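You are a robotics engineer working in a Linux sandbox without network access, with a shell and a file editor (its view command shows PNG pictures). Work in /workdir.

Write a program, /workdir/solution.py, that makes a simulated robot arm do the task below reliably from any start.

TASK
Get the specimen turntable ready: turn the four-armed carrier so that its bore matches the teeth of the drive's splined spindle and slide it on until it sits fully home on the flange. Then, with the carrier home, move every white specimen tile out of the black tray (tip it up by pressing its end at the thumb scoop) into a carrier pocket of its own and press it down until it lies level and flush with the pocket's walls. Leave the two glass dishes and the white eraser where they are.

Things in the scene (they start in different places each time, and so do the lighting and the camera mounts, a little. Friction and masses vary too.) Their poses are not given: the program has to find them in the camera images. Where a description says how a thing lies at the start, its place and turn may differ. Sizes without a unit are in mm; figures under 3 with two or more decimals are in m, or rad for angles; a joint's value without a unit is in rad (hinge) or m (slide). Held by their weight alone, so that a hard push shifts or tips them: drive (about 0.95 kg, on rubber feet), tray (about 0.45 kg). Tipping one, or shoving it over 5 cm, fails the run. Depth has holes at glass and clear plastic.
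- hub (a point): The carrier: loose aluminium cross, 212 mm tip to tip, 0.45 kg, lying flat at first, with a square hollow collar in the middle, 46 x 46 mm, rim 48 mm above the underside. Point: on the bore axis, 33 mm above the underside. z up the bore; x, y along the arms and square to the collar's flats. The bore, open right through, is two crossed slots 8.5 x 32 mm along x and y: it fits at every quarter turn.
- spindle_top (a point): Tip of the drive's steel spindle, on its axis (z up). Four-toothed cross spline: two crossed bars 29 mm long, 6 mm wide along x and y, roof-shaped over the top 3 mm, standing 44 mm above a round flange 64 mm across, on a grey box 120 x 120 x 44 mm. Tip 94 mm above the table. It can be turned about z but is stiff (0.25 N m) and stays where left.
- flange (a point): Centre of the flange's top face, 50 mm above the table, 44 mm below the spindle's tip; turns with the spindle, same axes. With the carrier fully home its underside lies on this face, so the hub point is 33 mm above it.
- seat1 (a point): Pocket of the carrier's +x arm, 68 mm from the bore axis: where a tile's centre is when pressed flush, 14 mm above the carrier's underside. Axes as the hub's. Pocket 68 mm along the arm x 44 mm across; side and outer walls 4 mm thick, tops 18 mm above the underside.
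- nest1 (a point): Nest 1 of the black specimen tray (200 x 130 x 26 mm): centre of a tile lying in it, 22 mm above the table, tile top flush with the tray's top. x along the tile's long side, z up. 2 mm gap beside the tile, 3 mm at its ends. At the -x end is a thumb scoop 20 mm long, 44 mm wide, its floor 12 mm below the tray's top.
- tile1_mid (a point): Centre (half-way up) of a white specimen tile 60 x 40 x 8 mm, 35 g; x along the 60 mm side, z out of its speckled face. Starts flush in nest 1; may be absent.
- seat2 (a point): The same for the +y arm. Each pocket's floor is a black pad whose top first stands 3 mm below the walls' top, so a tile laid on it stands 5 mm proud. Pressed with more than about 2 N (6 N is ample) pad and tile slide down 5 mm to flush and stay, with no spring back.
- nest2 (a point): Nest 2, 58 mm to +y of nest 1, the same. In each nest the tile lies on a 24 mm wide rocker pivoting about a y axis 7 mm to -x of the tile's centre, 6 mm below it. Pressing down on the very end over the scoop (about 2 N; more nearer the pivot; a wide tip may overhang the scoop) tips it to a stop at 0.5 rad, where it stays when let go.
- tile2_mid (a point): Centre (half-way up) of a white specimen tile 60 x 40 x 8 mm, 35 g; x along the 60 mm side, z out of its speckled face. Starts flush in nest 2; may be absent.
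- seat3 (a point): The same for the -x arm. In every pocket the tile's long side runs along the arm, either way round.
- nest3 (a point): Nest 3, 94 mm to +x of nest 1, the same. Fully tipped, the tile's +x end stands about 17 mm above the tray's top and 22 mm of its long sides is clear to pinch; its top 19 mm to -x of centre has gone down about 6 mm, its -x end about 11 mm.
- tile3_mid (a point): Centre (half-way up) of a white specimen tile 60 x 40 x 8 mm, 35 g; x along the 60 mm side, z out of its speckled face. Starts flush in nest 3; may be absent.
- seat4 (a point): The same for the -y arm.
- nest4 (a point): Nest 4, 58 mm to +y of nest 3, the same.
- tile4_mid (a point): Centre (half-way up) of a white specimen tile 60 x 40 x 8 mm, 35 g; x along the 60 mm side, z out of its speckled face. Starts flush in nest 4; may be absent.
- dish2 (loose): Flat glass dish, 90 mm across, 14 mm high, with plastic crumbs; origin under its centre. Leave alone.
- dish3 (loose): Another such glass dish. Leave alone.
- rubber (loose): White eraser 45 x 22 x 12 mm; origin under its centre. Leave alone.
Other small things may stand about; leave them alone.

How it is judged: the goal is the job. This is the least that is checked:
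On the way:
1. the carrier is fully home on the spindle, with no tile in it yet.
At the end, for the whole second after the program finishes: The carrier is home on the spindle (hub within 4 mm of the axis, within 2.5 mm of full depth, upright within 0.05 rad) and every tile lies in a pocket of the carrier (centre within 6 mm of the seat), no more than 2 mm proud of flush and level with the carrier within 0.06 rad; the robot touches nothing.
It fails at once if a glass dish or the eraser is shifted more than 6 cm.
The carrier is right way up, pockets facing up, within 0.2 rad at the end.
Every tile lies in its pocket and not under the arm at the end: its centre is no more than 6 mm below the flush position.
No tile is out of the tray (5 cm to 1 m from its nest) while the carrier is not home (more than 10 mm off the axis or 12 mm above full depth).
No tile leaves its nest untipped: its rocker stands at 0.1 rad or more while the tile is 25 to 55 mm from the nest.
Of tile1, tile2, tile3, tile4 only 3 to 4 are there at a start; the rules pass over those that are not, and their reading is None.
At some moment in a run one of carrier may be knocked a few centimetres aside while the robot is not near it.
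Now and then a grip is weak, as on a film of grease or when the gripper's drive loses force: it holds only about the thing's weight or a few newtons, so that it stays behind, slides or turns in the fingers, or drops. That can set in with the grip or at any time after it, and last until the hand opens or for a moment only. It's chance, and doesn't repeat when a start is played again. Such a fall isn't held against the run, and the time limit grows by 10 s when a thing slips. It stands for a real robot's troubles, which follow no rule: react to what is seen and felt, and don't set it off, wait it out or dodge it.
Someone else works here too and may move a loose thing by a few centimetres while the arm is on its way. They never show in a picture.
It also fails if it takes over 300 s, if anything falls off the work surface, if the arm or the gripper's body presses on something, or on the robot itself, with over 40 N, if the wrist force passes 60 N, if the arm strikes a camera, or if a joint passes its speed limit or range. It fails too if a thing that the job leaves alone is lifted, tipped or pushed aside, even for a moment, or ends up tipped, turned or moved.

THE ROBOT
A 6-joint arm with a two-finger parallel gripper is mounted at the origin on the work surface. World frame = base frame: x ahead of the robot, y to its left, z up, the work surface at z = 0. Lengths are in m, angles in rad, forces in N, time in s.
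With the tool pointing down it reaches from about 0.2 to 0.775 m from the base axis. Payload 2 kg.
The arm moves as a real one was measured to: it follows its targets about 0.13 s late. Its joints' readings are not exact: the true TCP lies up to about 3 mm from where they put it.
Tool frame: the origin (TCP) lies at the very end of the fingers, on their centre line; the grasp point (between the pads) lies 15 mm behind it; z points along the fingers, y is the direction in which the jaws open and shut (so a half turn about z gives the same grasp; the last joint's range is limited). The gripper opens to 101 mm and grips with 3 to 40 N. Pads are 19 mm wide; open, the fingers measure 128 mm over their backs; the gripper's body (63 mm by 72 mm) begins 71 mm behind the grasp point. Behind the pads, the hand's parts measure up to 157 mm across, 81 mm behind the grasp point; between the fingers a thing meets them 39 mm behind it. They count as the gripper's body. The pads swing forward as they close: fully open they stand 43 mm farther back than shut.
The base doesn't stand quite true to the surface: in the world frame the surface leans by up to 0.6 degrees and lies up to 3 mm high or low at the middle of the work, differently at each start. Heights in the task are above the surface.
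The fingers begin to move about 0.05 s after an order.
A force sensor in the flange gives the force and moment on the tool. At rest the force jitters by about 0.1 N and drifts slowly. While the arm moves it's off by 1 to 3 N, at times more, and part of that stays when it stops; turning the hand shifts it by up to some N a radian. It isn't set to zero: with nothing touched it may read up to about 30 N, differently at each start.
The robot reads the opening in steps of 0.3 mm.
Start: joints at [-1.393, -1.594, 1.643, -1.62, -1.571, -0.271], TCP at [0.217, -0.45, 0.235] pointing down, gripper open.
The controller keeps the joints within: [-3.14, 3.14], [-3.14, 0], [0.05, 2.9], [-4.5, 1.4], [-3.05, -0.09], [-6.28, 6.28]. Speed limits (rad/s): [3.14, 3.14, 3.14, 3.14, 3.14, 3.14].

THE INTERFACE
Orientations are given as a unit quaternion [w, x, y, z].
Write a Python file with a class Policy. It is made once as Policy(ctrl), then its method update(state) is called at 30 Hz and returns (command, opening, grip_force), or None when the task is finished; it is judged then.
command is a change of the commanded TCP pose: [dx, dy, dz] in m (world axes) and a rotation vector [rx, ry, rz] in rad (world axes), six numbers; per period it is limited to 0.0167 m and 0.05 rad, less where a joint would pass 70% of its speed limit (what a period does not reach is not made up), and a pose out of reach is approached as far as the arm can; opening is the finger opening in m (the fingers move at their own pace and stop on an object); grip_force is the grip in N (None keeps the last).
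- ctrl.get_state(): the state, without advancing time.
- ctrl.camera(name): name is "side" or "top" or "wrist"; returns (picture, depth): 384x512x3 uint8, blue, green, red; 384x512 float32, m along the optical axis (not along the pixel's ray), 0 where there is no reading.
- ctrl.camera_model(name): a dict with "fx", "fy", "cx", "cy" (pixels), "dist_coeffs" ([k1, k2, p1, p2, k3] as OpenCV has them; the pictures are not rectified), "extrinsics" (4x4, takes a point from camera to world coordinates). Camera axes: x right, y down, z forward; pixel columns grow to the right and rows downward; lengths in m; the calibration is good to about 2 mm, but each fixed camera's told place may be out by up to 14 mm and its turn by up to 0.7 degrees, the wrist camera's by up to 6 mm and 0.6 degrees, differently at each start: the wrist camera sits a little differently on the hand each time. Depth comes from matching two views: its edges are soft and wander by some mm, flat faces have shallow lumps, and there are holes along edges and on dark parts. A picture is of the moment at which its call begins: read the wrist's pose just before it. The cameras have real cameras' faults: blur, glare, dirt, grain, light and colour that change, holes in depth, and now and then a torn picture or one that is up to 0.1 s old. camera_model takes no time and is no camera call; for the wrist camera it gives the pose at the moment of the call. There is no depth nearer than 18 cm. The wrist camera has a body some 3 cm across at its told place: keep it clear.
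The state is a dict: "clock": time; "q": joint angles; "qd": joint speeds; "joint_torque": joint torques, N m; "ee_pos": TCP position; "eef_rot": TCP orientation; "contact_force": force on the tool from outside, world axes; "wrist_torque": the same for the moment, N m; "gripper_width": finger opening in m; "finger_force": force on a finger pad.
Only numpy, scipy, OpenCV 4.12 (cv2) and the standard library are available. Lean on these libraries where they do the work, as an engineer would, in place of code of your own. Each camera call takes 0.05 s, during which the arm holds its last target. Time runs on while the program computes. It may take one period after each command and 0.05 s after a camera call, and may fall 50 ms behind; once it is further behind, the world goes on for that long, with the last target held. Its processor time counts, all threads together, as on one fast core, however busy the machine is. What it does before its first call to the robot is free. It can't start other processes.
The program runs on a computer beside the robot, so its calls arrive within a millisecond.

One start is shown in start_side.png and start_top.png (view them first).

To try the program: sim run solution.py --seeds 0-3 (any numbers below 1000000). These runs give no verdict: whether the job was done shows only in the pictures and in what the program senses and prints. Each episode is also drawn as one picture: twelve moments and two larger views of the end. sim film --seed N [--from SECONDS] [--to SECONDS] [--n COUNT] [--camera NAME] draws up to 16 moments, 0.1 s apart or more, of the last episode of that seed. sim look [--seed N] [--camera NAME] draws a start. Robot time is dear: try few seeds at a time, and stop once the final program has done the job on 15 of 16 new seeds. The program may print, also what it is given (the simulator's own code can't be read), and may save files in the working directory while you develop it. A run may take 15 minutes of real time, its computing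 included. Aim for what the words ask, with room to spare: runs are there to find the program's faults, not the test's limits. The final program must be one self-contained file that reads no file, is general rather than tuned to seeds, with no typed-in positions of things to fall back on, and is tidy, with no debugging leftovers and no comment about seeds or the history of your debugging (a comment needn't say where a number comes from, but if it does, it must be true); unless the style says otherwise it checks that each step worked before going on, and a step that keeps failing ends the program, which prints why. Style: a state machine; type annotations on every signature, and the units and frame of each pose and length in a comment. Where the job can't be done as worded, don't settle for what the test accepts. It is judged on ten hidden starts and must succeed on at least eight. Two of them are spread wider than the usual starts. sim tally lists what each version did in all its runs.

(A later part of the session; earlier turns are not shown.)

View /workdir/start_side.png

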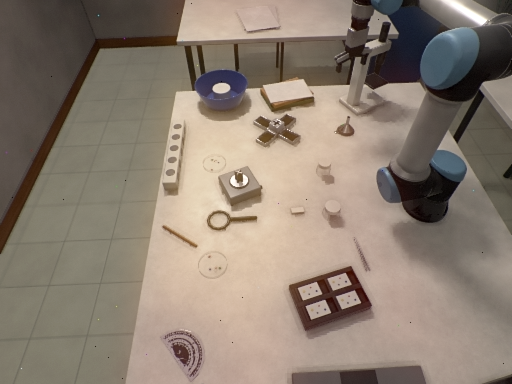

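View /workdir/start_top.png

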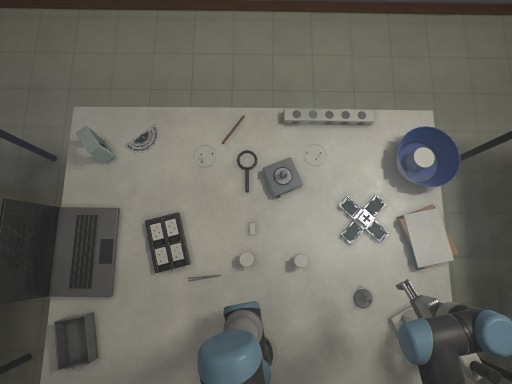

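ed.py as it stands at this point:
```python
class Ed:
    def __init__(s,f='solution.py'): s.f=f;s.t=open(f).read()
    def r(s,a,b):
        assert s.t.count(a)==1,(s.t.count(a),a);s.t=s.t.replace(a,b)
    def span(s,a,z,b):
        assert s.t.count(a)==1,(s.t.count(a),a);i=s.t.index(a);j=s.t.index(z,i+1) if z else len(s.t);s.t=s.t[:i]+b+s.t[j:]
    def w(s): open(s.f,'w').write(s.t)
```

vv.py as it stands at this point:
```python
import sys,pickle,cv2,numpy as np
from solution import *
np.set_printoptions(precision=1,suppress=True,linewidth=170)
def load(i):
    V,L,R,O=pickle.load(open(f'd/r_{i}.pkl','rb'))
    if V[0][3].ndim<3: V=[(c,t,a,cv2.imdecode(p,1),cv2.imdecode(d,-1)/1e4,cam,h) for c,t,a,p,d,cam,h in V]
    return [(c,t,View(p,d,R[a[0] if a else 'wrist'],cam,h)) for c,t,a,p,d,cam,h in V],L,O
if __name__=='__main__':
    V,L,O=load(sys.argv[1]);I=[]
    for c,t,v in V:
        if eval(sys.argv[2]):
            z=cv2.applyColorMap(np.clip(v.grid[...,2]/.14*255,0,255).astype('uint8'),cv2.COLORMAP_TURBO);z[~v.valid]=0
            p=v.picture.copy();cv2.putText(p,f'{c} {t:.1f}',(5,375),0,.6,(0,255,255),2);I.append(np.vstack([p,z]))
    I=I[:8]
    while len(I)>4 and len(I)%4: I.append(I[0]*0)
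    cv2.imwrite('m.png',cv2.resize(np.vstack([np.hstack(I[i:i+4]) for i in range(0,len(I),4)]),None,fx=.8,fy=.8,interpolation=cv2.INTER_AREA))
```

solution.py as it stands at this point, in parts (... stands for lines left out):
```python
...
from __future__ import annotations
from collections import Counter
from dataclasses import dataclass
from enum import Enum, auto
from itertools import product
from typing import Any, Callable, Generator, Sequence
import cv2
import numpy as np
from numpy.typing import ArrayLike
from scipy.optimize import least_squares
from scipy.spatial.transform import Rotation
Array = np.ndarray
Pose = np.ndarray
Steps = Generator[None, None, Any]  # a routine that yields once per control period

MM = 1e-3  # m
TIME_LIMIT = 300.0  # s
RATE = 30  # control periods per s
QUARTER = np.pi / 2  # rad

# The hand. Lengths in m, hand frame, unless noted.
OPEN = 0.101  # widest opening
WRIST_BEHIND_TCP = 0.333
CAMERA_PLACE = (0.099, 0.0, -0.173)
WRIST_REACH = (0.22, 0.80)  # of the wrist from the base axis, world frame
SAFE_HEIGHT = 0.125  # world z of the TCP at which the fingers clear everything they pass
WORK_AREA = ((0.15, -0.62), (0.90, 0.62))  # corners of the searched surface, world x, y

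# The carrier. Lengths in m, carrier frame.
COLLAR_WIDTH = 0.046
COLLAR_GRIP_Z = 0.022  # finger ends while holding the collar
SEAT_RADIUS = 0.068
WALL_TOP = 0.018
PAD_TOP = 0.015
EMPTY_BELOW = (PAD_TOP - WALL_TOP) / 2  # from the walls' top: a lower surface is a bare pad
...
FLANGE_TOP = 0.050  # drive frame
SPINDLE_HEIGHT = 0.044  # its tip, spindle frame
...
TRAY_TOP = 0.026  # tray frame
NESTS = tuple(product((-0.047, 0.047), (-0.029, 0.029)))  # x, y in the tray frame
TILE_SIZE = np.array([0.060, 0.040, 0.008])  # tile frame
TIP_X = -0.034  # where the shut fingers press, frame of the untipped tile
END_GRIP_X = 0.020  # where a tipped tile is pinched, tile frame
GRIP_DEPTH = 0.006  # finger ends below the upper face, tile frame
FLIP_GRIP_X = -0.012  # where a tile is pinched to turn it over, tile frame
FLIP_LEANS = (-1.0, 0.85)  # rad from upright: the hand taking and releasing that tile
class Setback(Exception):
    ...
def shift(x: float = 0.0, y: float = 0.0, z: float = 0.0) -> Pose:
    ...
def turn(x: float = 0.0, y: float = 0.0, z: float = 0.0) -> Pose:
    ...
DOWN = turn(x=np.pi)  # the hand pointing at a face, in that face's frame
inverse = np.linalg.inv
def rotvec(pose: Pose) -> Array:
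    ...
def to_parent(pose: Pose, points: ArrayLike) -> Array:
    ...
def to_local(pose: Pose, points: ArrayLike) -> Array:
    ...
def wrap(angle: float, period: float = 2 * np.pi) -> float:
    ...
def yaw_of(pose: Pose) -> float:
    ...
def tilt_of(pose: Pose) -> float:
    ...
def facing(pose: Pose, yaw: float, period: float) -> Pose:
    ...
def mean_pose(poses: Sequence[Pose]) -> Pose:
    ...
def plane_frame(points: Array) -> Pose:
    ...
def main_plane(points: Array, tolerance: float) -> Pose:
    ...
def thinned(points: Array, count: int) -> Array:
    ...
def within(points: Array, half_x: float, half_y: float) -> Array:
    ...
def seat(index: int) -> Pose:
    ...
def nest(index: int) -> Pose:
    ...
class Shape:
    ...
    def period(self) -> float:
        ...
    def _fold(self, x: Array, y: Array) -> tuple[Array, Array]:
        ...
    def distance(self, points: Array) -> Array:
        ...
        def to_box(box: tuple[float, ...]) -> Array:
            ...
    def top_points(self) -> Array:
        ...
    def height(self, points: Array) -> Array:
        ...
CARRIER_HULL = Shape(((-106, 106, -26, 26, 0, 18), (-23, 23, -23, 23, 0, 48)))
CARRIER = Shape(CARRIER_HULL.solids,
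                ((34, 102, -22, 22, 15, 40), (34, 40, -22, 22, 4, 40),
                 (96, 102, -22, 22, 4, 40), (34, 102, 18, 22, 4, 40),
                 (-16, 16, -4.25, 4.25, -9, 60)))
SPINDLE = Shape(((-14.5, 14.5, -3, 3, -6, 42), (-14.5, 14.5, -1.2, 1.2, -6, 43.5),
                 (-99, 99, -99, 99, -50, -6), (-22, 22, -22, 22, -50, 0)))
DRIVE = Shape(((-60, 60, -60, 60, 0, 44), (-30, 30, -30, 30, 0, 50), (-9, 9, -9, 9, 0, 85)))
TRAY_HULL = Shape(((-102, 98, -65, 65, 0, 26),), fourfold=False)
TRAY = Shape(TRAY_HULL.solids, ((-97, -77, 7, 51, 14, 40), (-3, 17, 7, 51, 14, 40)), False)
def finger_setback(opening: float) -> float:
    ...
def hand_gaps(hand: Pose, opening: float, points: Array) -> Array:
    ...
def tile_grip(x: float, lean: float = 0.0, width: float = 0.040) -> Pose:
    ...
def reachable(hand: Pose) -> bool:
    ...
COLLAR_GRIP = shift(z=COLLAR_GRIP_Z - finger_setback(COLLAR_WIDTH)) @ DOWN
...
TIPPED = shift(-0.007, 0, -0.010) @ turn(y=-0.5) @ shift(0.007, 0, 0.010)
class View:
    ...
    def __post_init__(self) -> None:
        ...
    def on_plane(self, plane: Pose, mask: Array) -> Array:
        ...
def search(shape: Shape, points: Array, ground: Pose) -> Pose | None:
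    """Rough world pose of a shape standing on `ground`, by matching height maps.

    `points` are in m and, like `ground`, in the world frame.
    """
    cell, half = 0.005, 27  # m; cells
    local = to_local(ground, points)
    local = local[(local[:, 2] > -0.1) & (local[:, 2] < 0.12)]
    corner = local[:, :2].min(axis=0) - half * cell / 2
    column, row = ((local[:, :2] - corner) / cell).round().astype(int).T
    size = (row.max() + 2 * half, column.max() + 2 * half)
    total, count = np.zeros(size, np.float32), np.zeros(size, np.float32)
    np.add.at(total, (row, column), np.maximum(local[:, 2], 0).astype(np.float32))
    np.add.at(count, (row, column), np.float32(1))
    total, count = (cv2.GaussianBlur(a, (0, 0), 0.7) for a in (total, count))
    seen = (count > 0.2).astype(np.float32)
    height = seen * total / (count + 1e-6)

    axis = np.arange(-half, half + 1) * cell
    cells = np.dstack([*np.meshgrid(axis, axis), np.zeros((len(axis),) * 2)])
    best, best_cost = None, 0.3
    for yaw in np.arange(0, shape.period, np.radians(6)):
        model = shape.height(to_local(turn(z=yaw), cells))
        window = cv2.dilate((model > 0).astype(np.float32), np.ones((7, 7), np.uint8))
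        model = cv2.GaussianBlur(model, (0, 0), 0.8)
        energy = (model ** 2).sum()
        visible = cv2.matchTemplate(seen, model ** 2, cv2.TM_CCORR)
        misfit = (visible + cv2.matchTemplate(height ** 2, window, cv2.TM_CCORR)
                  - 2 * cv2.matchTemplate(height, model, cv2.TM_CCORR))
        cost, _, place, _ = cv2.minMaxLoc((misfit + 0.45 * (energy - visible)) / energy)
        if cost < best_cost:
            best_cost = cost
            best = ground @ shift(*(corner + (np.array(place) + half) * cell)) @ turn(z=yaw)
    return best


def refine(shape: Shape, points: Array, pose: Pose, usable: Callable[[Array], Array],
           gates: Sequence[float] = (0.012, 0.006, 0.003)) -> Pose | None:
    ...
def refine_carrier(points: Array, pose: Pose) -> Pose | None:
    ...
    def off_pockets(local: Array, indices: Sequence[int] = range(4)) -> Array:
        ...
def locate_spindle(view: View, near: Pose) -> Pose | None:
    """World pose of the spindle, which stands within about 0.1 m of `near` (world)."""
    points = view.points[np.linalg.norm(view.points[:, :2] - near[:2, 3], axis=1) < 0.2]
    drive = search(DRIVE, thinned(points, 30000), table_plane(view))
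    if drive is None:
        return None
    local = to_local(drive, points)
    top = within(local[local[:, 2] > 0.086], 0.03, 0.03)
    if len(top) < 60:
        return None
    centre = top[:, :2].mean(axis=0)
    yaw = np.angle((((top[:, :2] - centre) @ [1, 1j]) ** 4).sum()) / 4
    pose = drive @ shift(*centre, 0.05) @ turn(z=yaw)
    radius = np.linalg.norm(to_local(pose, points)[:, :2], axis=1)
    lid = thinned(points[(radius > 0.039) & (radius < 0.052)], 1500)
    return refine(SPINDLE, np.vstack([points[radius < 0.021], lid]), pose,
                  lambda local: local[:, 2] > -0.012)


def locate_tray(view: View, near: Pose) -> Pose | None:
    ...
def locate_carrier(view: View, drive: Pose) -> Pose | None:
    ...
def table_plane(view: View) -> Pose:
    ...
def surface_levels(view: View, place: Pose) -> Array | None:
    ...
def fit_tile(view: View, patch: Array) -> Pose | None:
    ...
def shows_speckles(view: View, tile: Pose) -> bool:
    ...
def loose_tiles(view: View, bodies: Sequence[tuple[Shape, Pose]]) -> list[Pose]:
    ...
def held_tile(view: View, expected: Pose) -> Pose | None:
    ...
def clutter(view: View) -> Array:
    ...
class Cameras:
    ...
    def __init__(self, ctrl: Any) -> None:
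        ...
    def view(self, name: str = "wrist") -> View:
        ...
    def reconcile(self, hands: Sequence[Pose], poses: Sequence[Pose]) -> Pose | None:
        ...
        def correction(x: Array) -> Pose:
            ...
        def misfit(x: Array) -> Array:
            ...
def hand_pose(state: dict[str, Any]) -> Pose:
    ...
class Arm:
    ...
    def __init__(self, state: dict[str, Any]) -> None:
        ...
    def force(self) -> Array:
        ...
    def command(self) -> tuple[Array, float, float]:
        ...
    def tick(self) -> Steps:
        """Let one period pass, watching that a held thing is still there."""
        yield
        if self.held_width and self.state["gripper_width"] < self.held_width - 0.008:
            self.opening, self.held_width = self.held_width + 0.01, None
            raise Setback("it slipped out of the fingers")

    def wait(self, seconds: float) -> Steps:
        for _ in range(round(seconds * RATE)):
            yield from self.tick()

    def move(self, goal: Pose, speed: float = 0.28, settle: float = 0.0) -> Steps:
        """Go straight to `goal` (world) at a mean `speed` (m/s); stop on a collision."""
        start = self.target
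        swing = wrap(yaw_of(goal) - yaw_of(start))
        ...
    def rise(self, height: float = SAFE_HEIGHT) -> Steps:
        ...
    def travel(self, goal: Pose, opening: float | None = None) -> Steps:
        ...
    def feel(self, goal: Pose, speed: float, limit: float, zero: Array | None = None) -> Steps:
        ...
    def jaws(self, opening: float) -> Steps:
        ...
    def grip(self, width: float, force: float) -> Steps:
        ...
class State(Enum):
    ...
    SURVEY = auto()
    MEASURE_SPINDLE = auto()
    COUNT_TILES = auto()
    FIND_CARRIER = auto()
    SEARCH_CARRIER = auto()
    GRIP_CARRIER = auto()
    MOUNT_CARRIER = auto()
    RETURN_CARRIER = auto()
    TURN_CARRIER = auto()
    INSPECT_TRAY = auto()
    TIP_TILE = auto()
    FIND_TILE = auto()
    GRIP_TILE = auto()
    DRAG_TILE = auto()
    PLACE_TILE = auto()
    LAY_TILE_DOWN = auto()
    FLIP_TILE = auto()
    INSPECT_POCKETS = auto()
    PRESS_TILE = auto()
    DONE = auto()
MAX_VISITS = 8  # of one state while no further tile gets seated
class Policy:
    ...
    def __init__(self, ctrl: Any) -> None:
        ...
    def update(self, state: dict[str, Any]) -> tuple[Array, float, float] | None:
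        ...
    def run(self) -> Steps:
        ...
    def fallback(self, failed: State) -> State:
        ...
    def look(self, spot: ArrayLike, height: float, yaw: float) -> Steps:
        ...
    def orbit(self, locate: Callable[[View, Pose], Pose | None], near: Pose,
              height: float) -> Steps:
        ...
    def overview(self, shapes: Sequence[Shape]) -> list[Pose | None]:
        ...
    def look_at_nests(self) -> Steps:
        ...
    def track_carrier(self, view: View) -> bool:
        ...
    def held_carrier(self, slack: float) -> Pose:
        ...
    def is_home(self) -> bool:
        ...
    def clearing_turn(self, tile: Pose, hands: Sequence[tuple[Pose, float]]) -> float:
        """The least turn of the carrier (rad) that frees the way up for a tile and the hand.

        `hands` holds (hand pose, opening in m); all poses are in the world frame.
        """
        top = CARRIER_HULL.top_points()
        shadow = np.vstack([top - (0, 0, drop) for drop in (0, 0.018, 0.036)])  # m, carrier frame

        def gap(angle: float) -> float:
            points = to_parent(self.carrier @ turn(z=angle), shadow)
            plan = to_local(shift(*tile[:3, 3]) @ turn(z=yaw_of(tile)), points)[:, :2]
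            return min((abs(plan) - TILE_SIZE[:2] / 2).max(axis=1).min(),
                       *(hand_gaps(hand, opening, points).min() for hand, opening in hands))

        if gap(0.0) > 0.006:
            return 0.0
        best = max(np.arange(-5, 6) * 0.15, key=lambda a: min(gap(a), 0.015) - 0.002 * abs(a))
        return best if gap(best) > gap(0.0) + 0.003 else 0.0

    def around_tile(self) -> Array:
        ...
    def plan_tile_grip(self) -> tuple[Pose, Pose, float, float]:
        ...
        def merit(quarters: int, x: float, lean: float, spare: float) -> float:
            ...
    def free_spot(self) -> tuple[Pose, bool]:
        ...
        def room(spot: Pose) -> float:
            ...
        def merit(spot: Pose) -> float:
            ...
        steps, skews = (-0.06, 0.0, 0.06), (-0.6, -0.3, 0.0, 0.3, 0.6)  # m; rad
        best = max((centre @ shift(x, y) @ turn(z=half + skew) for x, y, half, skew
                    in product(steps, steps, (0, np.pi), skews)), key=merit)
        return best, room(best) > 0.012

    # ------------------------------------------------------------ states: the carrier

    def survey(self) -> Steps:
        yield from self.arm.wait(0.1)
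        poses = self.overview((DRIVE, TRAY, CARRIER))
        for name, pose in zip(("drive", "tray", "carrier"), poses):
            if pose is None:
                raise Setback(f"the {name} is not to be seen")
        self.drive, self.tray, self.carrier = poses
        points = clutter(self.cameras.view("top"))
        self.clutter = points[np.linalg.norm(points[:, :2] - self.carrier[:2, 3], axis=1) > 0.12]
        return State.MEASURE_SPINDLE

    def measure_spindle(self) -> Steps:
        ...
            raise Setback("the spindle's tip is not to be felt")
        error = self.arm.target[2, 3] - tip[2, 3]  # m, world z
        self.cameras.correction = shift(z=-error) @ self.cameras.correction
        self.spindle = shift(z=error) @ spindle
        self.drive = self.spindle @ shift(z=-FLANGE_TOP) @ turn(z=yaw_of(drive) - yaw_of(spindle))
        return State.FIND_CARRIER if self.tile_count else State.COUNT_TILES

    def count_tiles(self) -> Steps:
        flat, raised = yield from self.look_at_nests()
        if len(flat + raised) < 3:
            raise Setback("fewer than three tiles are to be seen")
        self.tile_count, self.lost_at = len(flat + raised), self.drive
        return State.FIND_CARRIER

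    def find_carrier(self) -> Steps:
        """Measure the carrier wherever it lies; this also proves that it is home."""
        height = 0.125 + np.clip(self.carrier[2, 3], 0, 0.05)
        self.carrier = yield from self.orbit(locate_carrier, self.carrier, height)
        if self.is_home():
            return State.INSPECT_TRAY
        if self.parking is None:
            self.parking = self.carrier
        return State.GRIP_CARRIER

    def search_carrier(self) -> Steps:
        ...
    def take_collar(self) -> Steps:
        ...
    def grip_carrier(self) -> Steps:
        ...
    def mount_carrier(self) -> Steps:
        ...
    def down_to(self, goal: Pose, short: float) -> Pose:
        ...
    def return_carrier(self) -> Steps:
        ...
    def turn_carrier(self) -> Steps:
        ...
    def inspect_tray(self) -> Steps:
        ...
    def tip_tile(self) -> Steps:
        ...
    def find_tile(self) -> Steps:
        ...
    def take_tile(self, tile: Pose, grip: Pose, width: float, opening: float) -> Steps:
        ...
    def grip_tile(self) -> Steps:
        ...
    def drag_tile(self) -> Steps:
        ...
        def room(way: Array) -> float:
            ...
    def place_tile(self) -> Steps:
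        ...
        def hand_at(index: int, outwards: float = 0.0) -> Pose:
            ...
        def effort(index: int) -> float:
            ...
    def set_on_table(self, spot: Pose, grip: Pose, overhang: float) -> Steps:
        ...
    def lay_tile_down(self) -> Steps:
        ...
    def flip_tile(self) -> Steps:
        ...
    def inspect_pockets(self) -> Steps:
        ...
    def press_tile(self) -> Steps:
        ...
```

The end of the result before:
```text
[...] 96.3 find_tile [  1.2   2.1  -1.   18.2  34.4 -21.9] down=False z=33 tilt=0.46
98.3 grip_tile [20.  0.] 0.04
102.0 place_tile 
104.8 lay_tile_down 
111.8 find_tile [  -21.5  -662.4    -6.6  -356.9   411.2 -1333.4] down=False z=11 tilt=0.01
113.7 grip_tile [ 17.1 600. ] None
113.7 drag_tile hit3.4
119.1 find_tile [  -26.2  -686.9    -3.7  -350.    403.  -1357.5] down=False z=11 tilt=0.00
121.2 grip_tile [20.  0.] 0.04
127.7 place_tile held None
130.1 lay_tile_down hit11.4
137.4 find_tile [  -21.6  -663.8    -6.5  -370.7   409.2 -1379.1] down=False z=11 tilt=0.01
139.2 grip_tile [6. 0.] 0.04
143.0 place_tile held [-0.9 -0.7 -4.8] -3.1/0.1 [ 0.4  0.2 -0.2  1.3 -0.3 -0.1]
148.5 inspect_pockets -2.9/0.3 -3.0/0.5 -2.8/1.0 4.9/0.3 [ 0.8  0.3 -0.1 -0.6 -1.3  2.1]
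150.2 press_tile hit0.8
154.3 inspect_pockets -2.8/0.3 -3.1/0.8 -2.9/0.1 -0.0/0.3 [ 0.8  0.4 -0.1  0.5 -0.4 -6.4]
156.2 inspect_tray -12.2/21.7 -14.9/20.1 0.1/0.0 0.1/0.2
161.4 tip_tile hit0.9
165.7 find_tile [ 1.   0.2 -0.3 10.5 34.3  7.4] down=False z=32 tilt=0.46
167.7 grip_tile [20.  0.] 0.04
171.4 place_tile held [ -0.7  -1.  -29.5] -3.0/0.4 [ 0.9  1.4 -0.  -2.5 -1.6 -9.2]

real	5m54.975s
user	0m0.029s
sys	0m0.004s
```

```bash
cd /workdir; cat > a3.py <<'E'
import glob,vv
src=open('solution.py').read().replace("    return best\n\n\ndef refine(","    return best,best_cost\n\n\ndef refine(").replace("None, 0.3\n","None, 9\n")
exec(src)
for f in sorted(glob.glob('d/r_*')):
    V,L,O=vv.load(f[4:-4]);v=V[0][2];o=''
    for W in (.62,.8):
        s=v.points[:,:2];P=v.points[np.all((s>(.15,-W))&(s<(.9,W)),1)];g=main_plane(P,.005)
        for sh in (DRIVE,TRAY,CARRIER):
            p,c=search(sh,P,g);Q=P.copy();k=np.linalg.norm(Q[:,:2]-p[:2,3],axis=1)<.125;Q[k,2]=p[2,3]
            q,c2=search(sh,Q,g);o+=f' {c:.2f}/{c2:.2f}({q[0,3]:.1f},{q[1,3]:.1f})'
        o+=' |'
    print(o)
E
python3 a3.py; sed -n '/^class State/,$p' solution.py; awk 'length>100' solution.py
```

```text
 0.04/0.30(0.6,0.4) 0.05/0.15(0.3,0.6) 0.07/0.45(1.0,0.1) | 0.05/0.27(0.4,-0.7) 0.05/0.17(0.3,0.6) 0.07/0.45(1.0,0.7) |
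 0.03/0.29(0.5,-0.4) 0.03/0.15(0.3,0.6) 0.12/0.44(0.4,0.1) | 0.03/0.25(0.4,-0.6) 0.03/0.18(0.3,0.6) 0.11/0.45(0.4,0.1) |
 0.03/0.31(0.6,0.2) 0.05/0.13(0.3,0.6) 0.09/0.45(1.0,0.1) | 0.02/0.22(0.5,-0.7) 0.05/0.16(0.2,0.6) 0.08/0.45(1.0,0.4) |
 0.03/0.29(0.5,0.2) 0.09/0.17(0.3,0.6) 0.09/0.43(0.4,0.1) | 0.03/0.25(0.4,-0.7) 0.09/0.17(0.3,0.6) 0.09/0.44(0.4,0.1) |
 0.03/0.33(0.5,0.2) 0.04/0.14(0.4,0.6) 0.10/0.45(1.0,0.1) | 0.03/0.27(0.5,-0.7) 0.03/0.17(0.3,0.6) 0.10/0.44(0.3,0.0) |
 0.03/0.30(0.5,0.3) 0.04/0.16(0.4,0.6) 0.09/0.44(0.3,0.1) | 0.03/0.26(0.5,-0.6) 0.04/0.18(0.5,0.6) 0.09/0.45(0.3,0.1) |
 0.03/0.33(0.5,-0.2) 0.07/0.11(0.3,0.6) 0.09/0.44(0.4,0.0) | 0.03/0.27(0.5,-0.7) 0.07/0.17(0.3,0.6) 0.09/0.44(0.4,0.0) |
 0.03/0.30(0.6,-0.3) 0.08/0.12(0.4,0.6) 0.13/0.45(1.0,0.7) | 0.03/0.26(0.4,-0.7) 0.08/0.16(0.3,0.6) 0.13/0.45(0.7,0.8) |
 0.03/0.33(0.5,-0.2) 0.07/0.11(0.3,0.6) 0.09/0.44(0.4,0.0) | 0.03/0.27(0.5,-0.7) 0.07/0.17(0.3,0.6) 0.09/0.44(0.4,0.0) |
 0.03/0.29(0.4,0.2) 0.06/0.10(0.3,0.6) 0.10/0.45(1.0,0.1) | 0.03/0.26(0.4,-0.7) 0.06/0.18(0.3,0.6) 0.10/0.45(1.0,0.1) |
 0.03/0.33(0.5,0.2) 0.04/0.14(0.4,0.6) 0.10/0.45(1.0,0.1) | 0.03/0.27(0.5,-0.7) 0.03/0.17(0.3,0.6) 0.10/0.44(0.3,0.0) |
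 0.02/0.30(0.6,-0.3) 0.03/0.16(0.3,0.6) 0.08/0.44(0.4,0.0) | 0.02/0.25(0.5,-0.7) 0.04/0.17(0.5,0.6) 0.08/0.45(0.4,0.0) |
 0.02/0.27(0.6,0.3) 0.07/0.16(0.4,0.6) 0.06/0.44(0.3,0.1) | 0.03/0.26(0.4,-0.7) 0.07/0.17(0.5,0.6) 0.07/0.43(0.3,0.1) |
class State(Enum):
    """Each state is run by the Policy method of the same name, which returns the next."""
    SURVEY = auto()
    MEASURE_SPINDLE = auto()
    COUNT_TILES = auto()
    FIND_CARRIER = auto()
    SEARCH_CARRIER = auto()
    GRIP_CARRIER = auto()
    MOUNT_CARRIER = auto()
    RETURN_CARRIER = auto()
    TURN_CARRIER = auto()
    INSPECT_TRAY = auto()
    TIP_TILE = auto()
    FIND_TILE = auto()
    GRIP_TILE = auto()
    DRAG_TILE = auto()
    PLACE_TILE = auto()
    LAY_TILE_DOWN = auto()
    FLIP_TILE = auto()
    INSPECT_POCKETS = auto()
    PRESS_TILE = auto()
    DONE = auto()


MAX_VISITS = 8  # of one state while no further tile gets seated


class Policy:
    """The state machine that does the job."""

    def __init__(self, ctrl: Any) -> None:
        cv2.setNumThreads(1)
        self.cameras = Cameras(ctrl)
        self.arm = Arm(ctrl.get_state())
        self.machine = self.run()
        # Last measured poses, world frame.
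        self.drive: Pose
        self.spindle: Pose
        self.tray: Pose
        self.carrier: Pose
        self.tile: Pose  # the tile being worked on
        self.lost_at: Pose  # where a stray tile was last seen or expected
        self.parking: Pose | None = None  # where the carrier was first picked up
        self.tile_view: View  # the view in which that tile was found
        self.in_hand: Pose  # the held tile, hand frame
        self.clutter: Array  # points on the things that are left alone, m, world frame
        self.carrier_turn = 0.0  # rad about its z, for TURN_CARRIER to make
        self.tile_fell = False  # so that it may lie face down
        self.face_down = False
        self.chasing = False  # a stray tile is to be fetched once the pockets are checked
        self.search_failed = False  # a stray tile was looked for in vain
        self.hemmed_in = False  # the fingers did not get down beside the tile
        self.just_dragged = False
        self.tile_count = 0
        self.nest_index = 0
        self.pocket_index = 0
        self.flush_pockets: set[int] = set()

    def update(self, state: dict[str, Any]) -> tuple[Array, float, float] | None:
        self.arm.state = state
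        try:
            next(self.machine)
        except StopIteration:
            return None
        return self.arm.command()

    def run(self) -> Steps:
        state, reason = State.SURVEY, "it makes no progress"
        visits: Counter[tuple[State, int]] = Counter()
        while state is not State.DONE:
            visits[state, len(self.flush_pockets)] += 1
            if visits[state, len(self.flush_pockets)] > MAX_VISITS:
                print(f"Giving up at {state.name}: {reason}.")
                return
            try:
                state = yield from getattr(self, state.name.lower())()
            except Setback as setback:
                reason = str(setback)
                print(f"{self.arm.state['clock']:.1f} s, {state.name}: {reason}.")
                state = self.fallback(state)
        print(f"Done: the carrier is home and {self.tile_count} tiles lie flush.")

    def fallback(self, failed: State) -> State:
        """The state to go on from after a setback."""
        holding = self.arm.held_width is not None
        if failed in (State.GRIP_CARRIER, State.MOUNT_CARRIER, State.RETURN_CARRIER):
            self.carrier = hand_pose(self.arm.state) @ inverse(COLLAR_GRIP)
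            return State.RETURN_CARRIER if holding else State.FIND_CARRIER
        if failed in (State.GRIP_TILE, State.PLACE_TILE, State.LAY_TILE_DOWN, State.FLIP_TILE):
            self.tile, self.tile_fell = hand_pose(self.arm.state) @ self.in_hand, True
            if holding:
                return State.LAY_TILE_DOWN
            offset = to_local(self.carrier, self.tile[:3, 3])  # m, carrier frame
            if np.hypot(*offset[:2]) > 0.15 or offset[2] < 0:
                return State.FIND_TILE
            self.lost_at, self.chasing = self.tile, True
            return State.INSPECT_POCKETS  # it may have fallen into one
        if failed in (State.TURN_CARRIER, State.FIND_TILE, State.DRAG_TILE, State.PRESS_TILE):
            return State.INSPECT_POCKETS
        return {State.TIP_TILE: State.INSPECT_TRAY,
                State.FIND_CARRIER: State.SEARCH_CARRIER}.get(failed, failed)

    # ------------------------------------------------------------ looking

    def look(self, spot: ArrayLike, height: float, yaw: float) -> Steps:
        """Return a wrist view of `spot` (m, world x, y).

        The TCP is at `height` (m, world z), heading `yaw` (rad, world).
        """
        goal = shift(*spot, height) @ turn(z=yaw) @ shift(0.012) @ DOWN
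        goal[:2, 3] *= np.clip(np.hypot(*goal[:2, 3]), 0.3, 0.76) / np.hypot(*goal[:2, 3])
        yield from self.arm.travel(goal, OPEN)
        return self.cameras.view()

    def orbit(self, locate: Callable[[View, Pose], Pose | None], near: Pose,
              height: float) -> Steps:
        """Return the world pose of the spindle or the carrier, seen from opposite sides.

        `near` is its rough world pose and `height` the TCP's world z (m).
        """
        first, sense = yaw_of(self.arm.target), np.copysign(1, self.arm.state["q"][5])
        hands, poses = [], []
        for angle in (0, QUARTER, np.pi):
            view = yield from self.look(near[:2, 3], height, first + sense * angle)
            pose = locate(view, self.drive)
            if pose is not None:
                near = facing(pose, yaw_of(near), QUARTER)
                hands.append(view.hand)
                poses.append(near)
            elif angle and not poses:
                break
        if len(poses) < 2:
            raise Setback("it is not to be seen where it was expected")
        pose = self.cameras.reconcile(hands, poses)
        if pose is None:
            raise Setback("the views of it disagree")
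        return pose

    def overview(self, shapes: Sequence[Shape]) -> list[Pose | None]:
        """Rough world poses of things on the table, from the fixed cameras."""
        poses: list[Pose | None] = [None] * len(shapes)
        for name in ("top", "side"):
            if any(pose is None for pose in poses):
                view = self.cameras.view(name)
                spots = view.points[:, :2]
                points = view.points[np.all((spots > WORK_AREA[0]) & (spots < WORK_AREA[1]), 1)]
                ground = main_plane(points, 0.005)
                poses = [search(shape, points, ground) if pose is None else pose
                         for shape, pose in zip(shapes, poses)]
        return poses

    def look_at_nests(self) -> Steps:
        """Measure the tray; return the indices of the nests with a flat and a raised tile."""
        levels: dict[int, Array] = {}
        for angle in (0, QUARTER, -QUARTER):
            view = yield from self.look(self.tray[:2, 3], 0.145, yaw_of(self.tray) + angle)
            tray = locate_tray(view, self.tray)
            if tray is None:
                continue
            self.tray = tray
            for index in set(range(4)) - set(levels):
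                seen = surface_levels(view, tray @ nest(index))
                if seen is not None:
                    levels[index] = seen
            if len(levels) == 4:
                flat = [i for i in range(4) if abs(levels[i]).max() < 0.003]
                return flat, [i for i in range(4) if i not in flat and levels[i].mean() > -0.003]
        raise Setback("the tray's nests are not to be seen")

    def track_carrier(self, view: View) -> bool:
        """Update the pose of the mounted carrier, which has play; False if it isn't seen."""
        carrier = refine_carrier(view.points[view.points[:, 2] > self.carrier[2, 3]], self.carrier)
        if carrier is not None:
            self.carrier = carrier
        return carrier is not None

    def held_carrier(self, slack: float) -> Pose:
        """The hand in the held carrier's frame; a setback if it slid more than `slack` (m)."""
        view = self.cameras.view()
        expected = view.hand @ inverse(COLLAR_GRIP)
        pads = within(to_local(expected, view.points), 0.015, 0.09)
        pads = pads[(abs(pads[:, 1]) > 0.05) & (abs(pads[:, 2]) < 0.02)]
        slide = np.median(pads[:, 2]) - PAD_TOP if len(pads) else 0.0  # m, carrier's z
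        carrier = refine_carrier(view.points, expected @ shift(z=slide))
        if carrier is not None:
            grip = inverse(carrier) @ view.hand
            offset = abs(grip - COLLAR_GRIP)[:3, 3]  # m, carrier frame
            if np.all(offset < (0.014, 0.004, slack)) and tilt_of(grip @ DOWN) < 0.2:
                return grip
        raise Setback("the carrier has shifted in the fingers")

    def is_home(self) -> bool:
        """Whether the carrier lies level on the flange, as only the bore lets it."""
        offset = inverse(self.spindle) @ self.carrier
        return bool(np.hypot(*offset[:2, 3]) < 0.025 and abs(offset[2, 3]) < 0.0015
                    and tilt_of(offset) < 0.025)

    # ------------------------------------------------------------ planning

    def clearing_turn(self, tile: Pose, hands: Sequence[tuple[Pose, float]]) -> float:
        """The least turn of the carrier (rad) that frees the way up for a tile and the hand.

        `hands` holds (hand pose, opening in m); all poses are in the world frame.
        """
        top = CARRIER_HULL.top_points()
        shadow = np.vstack([top - (0, 0, drop) for drop in (0, 0.018, 0.036)])  # m, carrier frame

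        def gap(angle: float) -> float:
            points = to_parent(self.carrier @ turn(z=angle), shadow)
            plan = to_local(shift(*tile[:3, 3]) @ turn(z=yaw_of(tile)), points)[:, :2]
            return min((abs(plan) - TILE_SIZE[:2] / 2).max(axis=1).min(),
                       *(hand_gaps(hand, opening, points).min() for hand, opening in hands))

        if gap(0.0) > 0.006:
            return 0.0
        best = max(np.arange(-5, 6) * 0.15, key=lambda a: min(gap(a), 0.015) - 0.002 * abs(a))
        return best if gap(best) > gap(0.0) + 0.003 else 0.0

    def around_tile(self) -> Array:
        """Points (m, world frame) on whatever surrounds the tile that was found."""
        local = to_local(self.tile, self.tile_view.points)
        own = np.all(abs(local[:, :2]) < TILE_SIZE[:2] / 2 + 0.004, axis=1)
        seen = self.tile_view.points[~own & (np.linalg.norm(local, axis=1) < 0.12)][::4]
        return np.vstack([seen, to_parent(self.drive, DRIVE.top_points())])

    def plan_tile_grip(self) -> tuple[Pose, Pose, float, float]:
        """The best pinch on the tile that was found, given what lies around it.

        Returns the tile (world frame; turned so that its y lies along the jaws), the hand
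        (that tile's frame), the width between the pads (m) and the opening on the way in (m).
        """
        around = self.around_tile()

        def merit(quarters: int, x: float, lean: float, spare: float) -> float:
            width = TILE_SIZE[1 - quarters % 2]
            hand = self.tile @ turn(z=quarters * QUARTER) @ tile_grip(x, lean, width)
            gaps = np.minimum(hand_gaps(hand, width + spare, around),
                              hand_gaps(hand, width, around))
            gap = np.partition(gaps, 6)[6]  # m; the very nearest points may be noise
            swing = abs(wrap(yaw_of(hand) - yaw_of(self.arm.target)))
            return (100 * reachable(hand) + 2 * min(gap / MM, 1.0) - 5 * (quarters % 2)
                    - 8 * abs(lean) - 40 * abs(x) - 0.2 * swing + 100 * spare
                    - 30 * max(tilt_of(hand @ DOWN) - 0.7, 0))

        options = product(range(4), (0.006, END_GRIP_X), (0.0, 0.35, -0.35), (0.012, 0.007))
        quarters, x, lean, spare = max((o for o in options if o[0] % 2 == 0 or o[1] < 0.01),
                                       key=lambda option: merit(*option))
        width = TILE_SIZE[1 - quarters % 2]
        return (self.tile @ turn(z=quarters * QUARTER), tile_grip(x, lean, width),
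                width, width + spare)

    def free_spot(self) -> tuple[Pose, bool]:
        """A tile's place (world) about where the carrier lay, and if it has room for a flip."""
        points = np.vstack([self.clutter, to_parent(self.carrier, CARRIER_HULL.top_points())])
        points = thinned(points[np.linalg.norm(points - self.parking[:3, 3], axis=1) < 0.65],
                         4000)
        across = np.arctan2(self.parking[1, 3], self.parking[0, 3]) + QUARTER  # rad, world
        centre = self.parking @ shift(z=TILE_SIZE[2]) @ turn(z=across - yaw_of(self.parking))

        def room(spot: Pose) -> float:
            hands = (spot @ tile_grip(FLIP_GRIP_X, FLIP_LEANS[0]),
                     spot @ shift(z=0.025) @ tile_grip(FLIP_GRIP_X, FLIP_LEANS[1]))
            return min(0.05, np.linalg.norm(points[:, :2] - spot[:2, 3], axis=1).min() - 0.05,
                       *(hand_gaps(hand, 0.06, points).min() if reachable(hand) else -1.0
                         for hand in hands))

        def merit(spot: Pose) -> float:
            return (room(spot) - 0.1 * np.linalg.norm((spot - centre)[:2, 3])
                    - 0.02 * abs(wrap(yaw_of(spot) - across, np.pi)))

        steps, skews = (-0.06, 0.0, 0.06), (-0.6, -0.3, 0.0, 0.3, 0.6)  # m; rad
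        best = max((centre @ shift(x, y) @ turn(z=half + skew) for x, y, half, skew
                    in product(steps, steps, (0, np.pi), skews)), key=merit)
< truncated lines 287-396 >
...o(home, -0.003), 0.008, 9.0, zero)
            push = (self.arm.force - zero)[:2]  # N, world x, y
            if self.arm.target[2, 3] < home[2, 3] + 0.002 or np.linalg.norm(push) < 2.0:
                break
            give = 0.0004 * push / np.linalg.norm(push)  # m, world x, y: eases a jam
            yield from self.arm.move(shift(*give, 0.001) @ self.arm.target, settle=0.1)
        yield from self.arm.jaws(0.066)
        self.carrier = spindle
        return State.FIND_CARRIER

    def down_to(self, goal: Pose, short: float) -> Pose:
        """The hand moved along the spindle to `short` (m) above the level of `goal`; world."""
        axis = self.spindle[:3, 2]
        return shift(*(axis * ((goal - self.arm.target)[:3, 3] @ axis + short))) @ self.arm.target

    def return_carrier(self) -> Steps:
        """Put the carrier back on the table, to measure everything anew."""
        hand = facing(self.parking, yaw_of(self.arm.target), QUARTER) @ COLLAR_GRIP
        yield from self.arm.travel(shift(z=0.03) @ hand)
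        yield from self.arm.feel(shift(z=-0.002) @ hand, 0.015, 7.0)
        yield from self.arm.jaws(0.066)
        self.carrier = self.parking
        return State.MEASURE_SPINDLE

    def turn_carrier(self) -> Steps:
        """Turn carrier and spindle together, to get an arm out of the hand's way."""
        yield from self.take_collar()
        self.arm.held_width = None  # the spindle bears it
        start, angle = self.arm.target, self.carrier_turn
        for part in np.linspace(0, angle + np.copysign(0.07, angle), 2 * RATE):
            self.arm.target = start @ turn(z=-part)
            yield
        self.carrier = self.carrier @ turn(z=angle)
        self.arm.target = start @ turn(z=-angle)  # going back a little unloads the teeth
        yield from self.arm.wait(0.4)
        yield from self.arm.jaws(0.066)
        return State.INSPECT_POCKETS

    # ------------------------------------------------------------ states: the tiles

    def inspect_tray(self) -> Steps:
        """Choose the next tile; one that is neither here nor in a pocket comes last."""
        flat, raised = yield from self.look_at_nests()
        if raised and not (flat and self.search_failed):
            self.tile = self.tray @ nest(raised[0]) @ TIPPED
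            return State.FIND_TILE
        if not flat:
            self.tile, self.tile_fell = self.lost_at, True
            if not self.search_failed:
                return State.FIND_TILE
            self.search_failed, self.carrier_turn = False, QUARTER / 2  # an arm may hide it
            return State.TURN_CARRIER
        self.nest_index = flat[0]
        place = self.tray @ nest(self.nest_index)
        self.carrier_turn = self.clearing_turn(
            place @ TIPPED, ((place @ shift(TIP_X, 0, -0.01) @ DOWN, 0.0),
                             (place @ TIPPED @ tile_grip(END_GRIP_X), 0.052)))
        return State.TURN_CARRIER if self.carrier_turn else State.TIP_TILE

    def tip_tile(self) -> Steps:
        """Press the tile's end down into the scoop until the rocker meets its stop."""
        place = self.tray @ nest(self.nest_index)
        yield from self.arm.travel(place @ shift(TIP_X, 0, 0.004) @ DOWN, 0.0)
        zero = self.arm.force
        if not (yield from self.arm.feel(place @ shift(TIP_X, 0, -0.005), 0.015, 7.0, zero)):
            yield from self.arm.feel(place @ shift(TIP_X, 0, -0.010), 0.006, 5.0, zero)
        depth = -to_local(place, self.arm.target[:3, 3])[2]
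        yield from self.arm.move(place @ shift(TIP_X, 0, 0.004) @ DOWN, 0.04)
        if depth < 0.004:
            raise Setback("the tile does not tip")
        self.tile, self.tile_fell = place @ TIPPED, False
        return State.FIND_TILE

    def find_tile(self) -> Steps:
        """Find a tipped or dropped tile, looking farther afield if it isn't where expected."""
        bodies = ((TRAY_HULL, self.tray), (DRIVE, self.drive), (CARRIER_HULL, self.carrier))
        spot, yaw = self.tile[:2, 3], yaw_of(self.arm.target)
        outwards = float(np.arctan2(*(spot - self.drive[:2, 3])[::-1]))  # rad; nothing hides it
        between = (self.tray[:2, 3] + self.drive[:2, 3]) / 2
        stations = [(spot, SAFE_HEIGHT, yaw), (spot, 0.2, outwards), (between, 0.26, outwards + 1)]
        stations += [(self.drive[:2, 3] + 0.08 * np.array([np.cos(a), np.sin(a)]), 0.2, a)
                     for a in outwards + QUARTER * np.arange(1, 5)]
        blank_views = 0
        for station in stations:  # each is (world x, y in m; TCP height in m; heading in rad)
            if blank_views:
                station = (self.tile[:2, 3], SAFE_HEIGHT, yaw_of(self.arm.target) + 0.8)
            view = yield from self.look(*station)
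            tiles = loose_tiles(view, bodies)
            if tiles:
                self.tile = min(tiles, key=lambda tile: np.linalg.norm(tile[:2, 3] - spot))
                self.tile_view = view
                self.face_down = self.tile_fell and not shows_speckles(view, self.tile)
                blank_views += 1
                if not self.face_down or blank_views == 2:  # glare can blank out one view
                    break
        if not blank_views:
            self.search_failed, self.lost_at = True, self.tile
            raise Setback("no loose tile is to be seen")
        if self.face_down:
            spot, roomy = self.free_spot()
            needed = 20 + 24 * (self.tile_count - len(self.flush_pockets))  # s
            offset = inverse(spot) @ self.tile
            if roomy and np.hypot(*offset[:2, 3]) < 0.03 and abs(offset[1, 0]) < 0.15:
                return State.FLIP_TILE
            if not roomy or self.arm.state["clock"] + needed > TIME_LIMIT:
                print("No room or time to turn a fallen tile over: it goes in face down.")
                self.face_down = self.tile_fell = False
        return State.GRIP_TILE

    def take_tile(self, tile: Pose, grip: Pose, width: float, opening: float) -> Steps:
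        """Pinch a tile (world) with the hand at `grip` (tile frame) and lift it clear.

        It is `width` (m) between the pads, which come in at `opening` (m).
        """
        hand, self.in_hand = tile @ grip, inverse(grip)
        if not reachable(hand):
            raise Setback("the tile is out of reach")
        above = tile @ shift(z=0.014) @ grip
        yield from self.arm.travel(above, opening)
        if (yield from self.arm.feel(hand, 0.018, 3.5)):
            short = np.linalg.norm((self.arm.target - hand)[:3, 3])  # m
            swing = finger_setback(opening) - finger_setback(width)  # m
            yield from self.arm.move(shift(*(swing * tile[:3, 2])) @ self.arm.target, settle=0.1)
            if short + swing > GRIP_DEPTH - 0.002:
                self.hemmed_in = True
                raise Setback("the fingers landed on something beside the tile")
        yield from self.arm.grip(width, 25.0)
        yield from self.arm.move(shift(z=0.018) @ self.arm.target, 0.05)

    def grip_tile(self) -> Steps:
        """Take the tile that was found, first making room for the hand if need be."""
        tile, grip, width, opening = self.plan_tile_grip()
        if tile[2, 3] < self.carrier[2, 3] + 0.01:
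            self.carrier_turn = self.clearing_turn(self.tile, ((tile @ grip, opening),))
            if self.carrier_turn:
                self.lost_at, self.chasing = tile, True
                return State.TURN_CARRIER
        blocked = (hand_gaps(tile @ grip, opening, self.around_tile()) < -0.001).sum() > 8
        if (blocked or self.hemmed_in) and self.tile_fell and not self.just_dragged:
            return State.DRAG_TILE
        self.hemmed_in = self.just_dragged = False
        yield from self.take_tile(tile, grip, width, opening)
        ready = width == TILE_SIZE[1] and not self.face_down
        return State.PLACE_TILE if ready else State.LAY_TILE_DOWN

    def drag_tile(self) -> Steps:
        """Press on a tile that lies hemmed in on the table and slide it into the open."""
        self.just_dragged = True
        if tilt_of(self.tile) > 0.1 or to_local(self.drive, self.tile[:3, 3])[2] > 0.012:
            return State.GRIP_TILE
        points = np.vstack([self.around_tile(), self.clutter])
        points = points[(to_local(self.drive, points)[:, 2] > 0.005)
                        & (np.linalg.norm(points - self.tile[:3, 3], axis=1) < 0.15)]

        def room(way: Array) -> float:
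            """Gap (m) around the tile once it is moved by `way` (m, world axes)."""
            local = to_local(self.tile, points - way)
            gaps = (abs(local[local[:, 2] < 0.04, :2]) - TILE_SIZE[:2] / 2).max(axis=1)
            return float(np.sort(np.r_[gaps, np.ones(8)])[7])

        way = max((0.025 * (self.drive @ turn(z=a))[:3, 0] for a in np.arange(12) * np.pi / 6),
                  key=room)
        hand = max((self.tile @ shift(x, y) @ turn(z=quarters * QUARTER) @ DOWN for x, y, quarters
                    in product((0, -0.012, 0.012), (0, -0.008, 0.008), range(4))),
                   key=lambda hand: hand_gaps(hand, 0.0, points).min(initial=0.004))
        yield from self.arm.travel(shift(z=0.005) @ hand, 0.0)
        zero = self.arm.force
        yield from self.arm.feel(shift(z=-0.003) @ hand, 0.005, 3.0)
        for _ in range(2 * RATE):
            give = 4e-6 * ((self.arm.force - zero)[2] - 4.0)  # m, world z: holds about 4 N
            self.arm.target = shift(*(way / (2 * RATE) + (0, 0, give))) @ self.arm.target
            yield
            if np.linalg.norm(self.arm.force - zero) > 14:
                break
        return State.FIND_TILE

    def place_tile(self) -> Steps:
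        """Lay the held tile on the pad of the free pocket that takes the least turning."""
        def hand_at(index: int, outwards: float = 0.0) -> Pose:
            """The hand (world) with the tile on a pad, `outwards` (m) off its middle."""
            on_pad = shift(outwards, 0, PAD_TOP + TILE_SIZE[2] - WALL_TOP)
            return self.carrier @ seat(index) @ on_pad @ inverse(self.in_hand)

        def effort(index: int) -> float:
            hand = hand_at(index)
            return (abs(wrap(yaw_of(hand) - yaw_of(self.arm.target))) - 10 * reachable(hand)
                    + 100 * (index in self.flush_pockets))

        pocket = min(range(4), key=effort)
        yield from self.arm.travel(shift(z=0.062) @ hand_at(pocket, -0.035))
        view = self.cameras.view()
        seen = held_tile(view, self.in_hand)
        if seen is None:
            self.in_hand = inverse(tile_grip(END_GRIP_X, 0.6))
            raise Setback("the tile has turned in the fingers")
        self.in_hand = seen
        self.track_carrier(view)
        levels = surface_levels(view, self.carrier @ seat(pocket))
        if levels is not None and levels.mean() > EMPTY_BELOW:
            self.flush_pockets.add(pocket)
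            return State.PLACE_TILE
        yield from self.arm.travel(shift(z=0.010) @ hand_at(pocket))
        yield from self.arm.feel(shift(z=0.0013) @ hand_at(pocket), 0.009, 2.5)
        yield from self.arm.jaws(0.048)
        return State.INSPECT_POCKETS

    def set_on_table(self, spot: Pose, grip: Pose, overhang: float) -> Steps:
        """Lower the held tile until it touches the table, and let go.

        At the lowest the hand comes to `grip`, given in the frame of `spot` (world).
        The tile may touch up to `overhang` (m) before that.
        """
        yield from self.arm.travel(spot @ shift(z=overhang + 0.008) @ grip)
        yield from self.arm.feel(spot @ shift(z=0.001) @ grip, 0.018, 2.5)
        yield from self.arm.jaws(self.arm.held_width + 0.016)
        yield from self.arm.wait(0.3)
        self.tile, self.tile_fell = spot, True

    def lay_tile_down(self) -> Steps:
        """Put a tile that is held the wrong way on the open table, to take it afresh."""
        grip = inverse(self.in_hand)
        dangling = tilt_of(grip @ DOWN) > 0.4
        crosswise = self.arm.held_width == TILE_SIZE[0]
        spot = self.free_spot()[0] @ turn(z=QUARTER * crosswise)
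        if not dangling:
            spot = facing(spot, yaw_of(self.arm.target), np.pi)
        yield from self.set_on_table(spot, grip, 0.05 if dangling else 0.012)
        return State.FIND_TILE

    def flip_tile(self) -> Steps:
        """Raise one end of a face-down tile past upright, so that it falls face up."""
        spot = self.free_spot()[0]
        yield from self.take_tile(facing(self.tile, yaw_of(spot), np.pi),
                                  tile_grip(FLIP_GRIP_X, FLIP_LEANS[0]), TILE_SIZE[1], 0.052)
        yield from self.set_on_table(spot, tile_grip(FLIP_GRIP_X, FLIP_LEANS[1]), 0.04)
        return State.FIND_TILE

    def inspect_pockets(self) -> Steps:
        """Measure the carrier and how high and level whatever is in each pocket lies."""
        levels: dict[int, Array] = {}
        yaw = yaw_of(self.arm.target)
        for angle in (0, 0.8, -0.8):
            view = yield from self.look(self.carrier[:2, 3], 0.175, yaw + angle)
            if not self.track_carrier(view):
                rough = search(CARRIER_HULL, thinned(view.points, 30000), self.carrier)
                if rough is not None:
                    self.carrier = facing(rough, yaw_of(self.carrier), QUARTER)
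                continue
            for index in set(range(4)) - set(levels):
                seen = surface_levels(view, self.carrier @ seat(index))
                if seen is not None:
                    levels[index] = seen
            if len(levels) == 4:
                break
        else:
            raise Setback("the carrier's pockets are not to be seen")
        filled = {i for i in range(4) if levels[i].mean() > EMPTY_BELOW}
        chasing, self.chasing = self.chasing and filled <= self.flush_pockets, False
        self.flush_pockets = {i for i in filled
                              if levels[i].mean() < 0.001 and np.ptp(levels[i]) < 0.002}
        for index in filled - self.flush_pockets:
            self.pocket_index, self.tile = index, self.carrier @ seat(index)
            on_pad = np.ptp(levels[index]) < 0.0022 and levels[index].mean() < 0.0062
            return State.PRESS_TILE if on_pad else State.FIND_TILE
        if not self.is_home():
            raise Setback("the carrier is no longer home")
        if len(filled) >= self.tile_count:
            return State.DONE
        self.tile = self.lost_at
        return State.FIND_TILE if chasing else State.INSPECT_TRAY

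    def press_tile(self) -> Steps:
        """Press the tile down to flush with the shut fingers."""
        flush = self.carrier @ seat(self.pocket_index) @ shift(x=-0.002)
        flush = facing(flush, yaw_of(self.arm.target), np.pi) @ DOWN
        yield from self.arm.travel(shift(z=0.009) @ flush, 0.0)
        yield from self.arm.feel(shift(z=-0.0015) @ flush, 0.007, 6.5)
        yield from self.arm.move(shift(z=0.005) @ flush, 0.02)
        return State.INSPECT_POCKETS
```

```bash
cd /workdir; python3 - <<'E'
from ed import Ed
e=Ed()
e.r("((0.15, -0.62), (0.90, 0.62))","((0.15, -0.8), (0.9, 0.8))")
e.r('''        window = cv2.dilate((model > 0).astype(np.float32), np.ones((7, 7), np.uint8))
''','''        window = cv2.dilate((model > 0).astype(np.float32), np.ones((3, 3), np.uint8))
        border = cv2.dilate(window, np.ones((5, 5), np.uint8)) - window  # should be bare ground
''')
e.r('''                  - 2 * cv2.matchTemplate(height, model, cv2.TM_CCORR))
''','''                  - 2 * cv2.matchTemplate(height, model, cv2.TM_CCORR)
                  + 0.025 ** 2 * cv2.matchTemplate(raised, border, cv2.TM_CCORR))
''')
e.r('''(count + 1e-6)
''','''(count + 1e-6)
    raised = (height > 0.012).astype(np.float32)
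''')
e.r("MAX_VISITS = 8  # of one state while no further tile gets seated\n\n\n","")
e.r("QUARTER = np.pi / 2  # rad\n","QUARTER = np.pi / 2  # rad\nMAX_VISITS = 8  # of one state while no further tile gets seated\n")
e.r("    FIND_CARRIER = auto()\n","    SEARCH_TRAY = auto()\n    FIND_CARRIER = auto()\n")
e.r("        return {State.TIP_TILE: State.INSPECT_TRAY,\n","        return {State.TIP_TILE: State.INSPECT_TRAY,\n                State.COUNT_TILES: State.SEARCH_TRAY,\n                State.INSPECT_TRAY: State.SEARCH_TRAY,\n")
e.r("    def find_carrier",'''    def search_tray(self) -> Steps:
        """Look from high up for a tray that is not where it was expected."""
        view = yield from self.look(self.tray[:2, 3], 0.28, yaw_of(self.arm.target))
        tray = locate_tray(view, self.tray)
        tray = self.overview((TRAY,))[0] if tray is None else tray
        if tray is not None:
            self.tray = tray
        return State.INSPECT_TRAY if self.tile_count else State.COUNT_TILES

    def find_carrier''')
e.r('''        self.track_carrier(view)
        levels''','''        before = self.carrier
        if self.track_carrier(view) and not self.is_home():
            self.carrier = before  # the hand hides too much of it to trust such a fit
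        levels''')
e.r("    def survey(self) -> Steps:\n",'    def survey(self) -> Steps:\n        """Find the things roughly with the fixed cameras."""\n')
e.r("    def count_tiles(self) -> Steps:\n",'    def count_tiles(self) -> Steps:\n        """Measure the tray and see how many tiles there are to move."""\n')
e.r("    def wait(self, seconds: float) -> Steps:\n",'    def wait(self, seconds: float) -> Steps:\n        """Hold still."""\n')
e.r("    def run(self) -> Steps:\n",'    def run(self) -> Steps:\n        """Run the states until the job is done or one of them keeps failing."""\n')
e.r("float, float] | None:\n        self.arm.state",'float, float] | None:\n        """One period: (pose change in m and rad, world axes; opening in m; grip in N)."""\n        self.arm.state')
e.t=e.t.replace("blank_views","sightings")
e.r("drive @ shift(*centre, 0.05)","drive @ shift(*centre, FLANGE_TOP)")
e.r("the view in which that tile was found","the view in which the tile being worked on was found")
e.r('''    corner = local[:, :2].min''','''    if len(local) < 100:
        return None
    corner = local[:, :2].min''')
e.w()
E
sed -i 's/for W in (.62,.8)/for W in (.8,)/' a3.py; python3 a3.py; python3 - <<'E'
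from vv import *
import glob
for f in sorted(glob.glob('d/r_*')):
    V,L,O=load(f[4:-4]);o='';n=[0,0]
    for c,t,v in V:
        if c=='find_tile':
            for T in loose_tiles(v,((TRAY_HULL,O['tray']),(DRIVE,O['drive']),(CARRIER_HULL,O['carrier']))):
                o+=('T' if tilt_of(T)>.4 else 'f')+str(int(shows_speckles(v,T)))+' '
        if c in('inspect_tray','count_tiles'): n[locate_tray(v,O['tray']) is None]+=1
        if c=='find_carrier' and v.camera[2,3]<.8: n[locate_carrier(v,O['drive']) is None]+=1
    print(f,n,o)
E
```

```text
 0.05/0.16(0.4,-0.7) 0.05/0.22(0.4,0.6) 0.06/0.45(1.0,0.8) |
 0.03/0.15(0.4,-0.6) 0.03/0.22(0.3,0.6) 0.10/0.44(0.4,0.1) |
 0.02/0.14(0.5,-0.7) 0.05/0.22(0.2,0.6) 0.07/0.45(0.9,0.1) |
 0.03/0.15(0.4,-0.6) 0.09/0.22(0.4,0.6) 0.08/0.45(1.0,0.2) |
 0.03/0.15(0.5,-0.7) 0.03/0.22(0.4,0.6) 0.09/0.44(0.3,0.0) |
 0.03/0.15(0.4,-0.6) 0.04/0.23(0.5,0.6) 0.08/0.44(0.3,0.1) |
 0.02/0.16(0.4,-0.7) 0.06/0.22(0.3,0.6) 0.08/0.44(0.4,0.0) |
 0.03/0.15(0.4,-0.7) 0.08/0.21(0.3,0.6) 0.11/0.45(0.7,0.8) |
 0.02/0.16(0.4,-0.7) 0.06/0.22(0.3,0.6) 0.08/0.44(0.4,0.0) |
 0.03/0.15(0.4,-0.7) 0.06/0.22(0.3,0.6) 0.09/0.45(1.0,0.1) |
 0.03/0.15(0.5,-0.7) 0.03/0.22(0.4,0.6) 0.09/0.44(0.3,0.0) |
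 0.02/0.15(0.4,-0.6) 0.04/0.23(0.4,0.6) 0.07/0.44(0.4,0.0) |
 0.03/0.15(0.4,-0.7) 0.07/0.22(0.3,0.6) 0.05/0.42(0.3,0.1) |
d/r_217996997.pkl [11, 0] T1 f1 T1 T1 T0 T0 
d/r_218674107.pkl [11, 0] T1 T1 T1 T1 T1 
d/r_218674158.pkl [11, 0] T1 T1 T1 T1 
d/r_218674221.pkl [10, 0] T1 T1 f1 T1 
d/r_219489465.pkl [18, 0] T1 f1 f1 f0 f0 T1 T1 f0 f0 T1 f0 f0 
d/r_219489620.pkl [22, 1] T1 f0 f0 f0 f0 f1 T1 f0 f0 f0 f0 f1 T1 T1 
d/r_219489737.pkl [14, 2] T1 f1 T1 f0 f1 f0 T1 f0 f0 f0 f0 f0 f0 f0 f0 f0 f0 f0 f0 f0 f0 f0 f0 
d/r_2682509.pkl [10, 0] T1 f1 T1 T1 f1 
d/r_2684971.pkl [10, 0] T1 f1 f0 f1 f0 f0 f0 f0 f0 f1 T1 T1 f0 f0 f0 f0 f1 
d/r_2685828.pkl [13, 0] T1 T1 f1 T1 T1 f1 f1 
d/r_2696393.pkl [11, 0] T1 f0 f0 f0 f0 f0 f0 f1 T1 T1 f0 f0 f0 f0 f1 T1 
d/r_35355233.pkl [14, 0] T1 f1 f1 f1 T1 T1 T1 
d/r_35359530.pkl [13, 0] T1 f1 f1 f1 T1 T1
```

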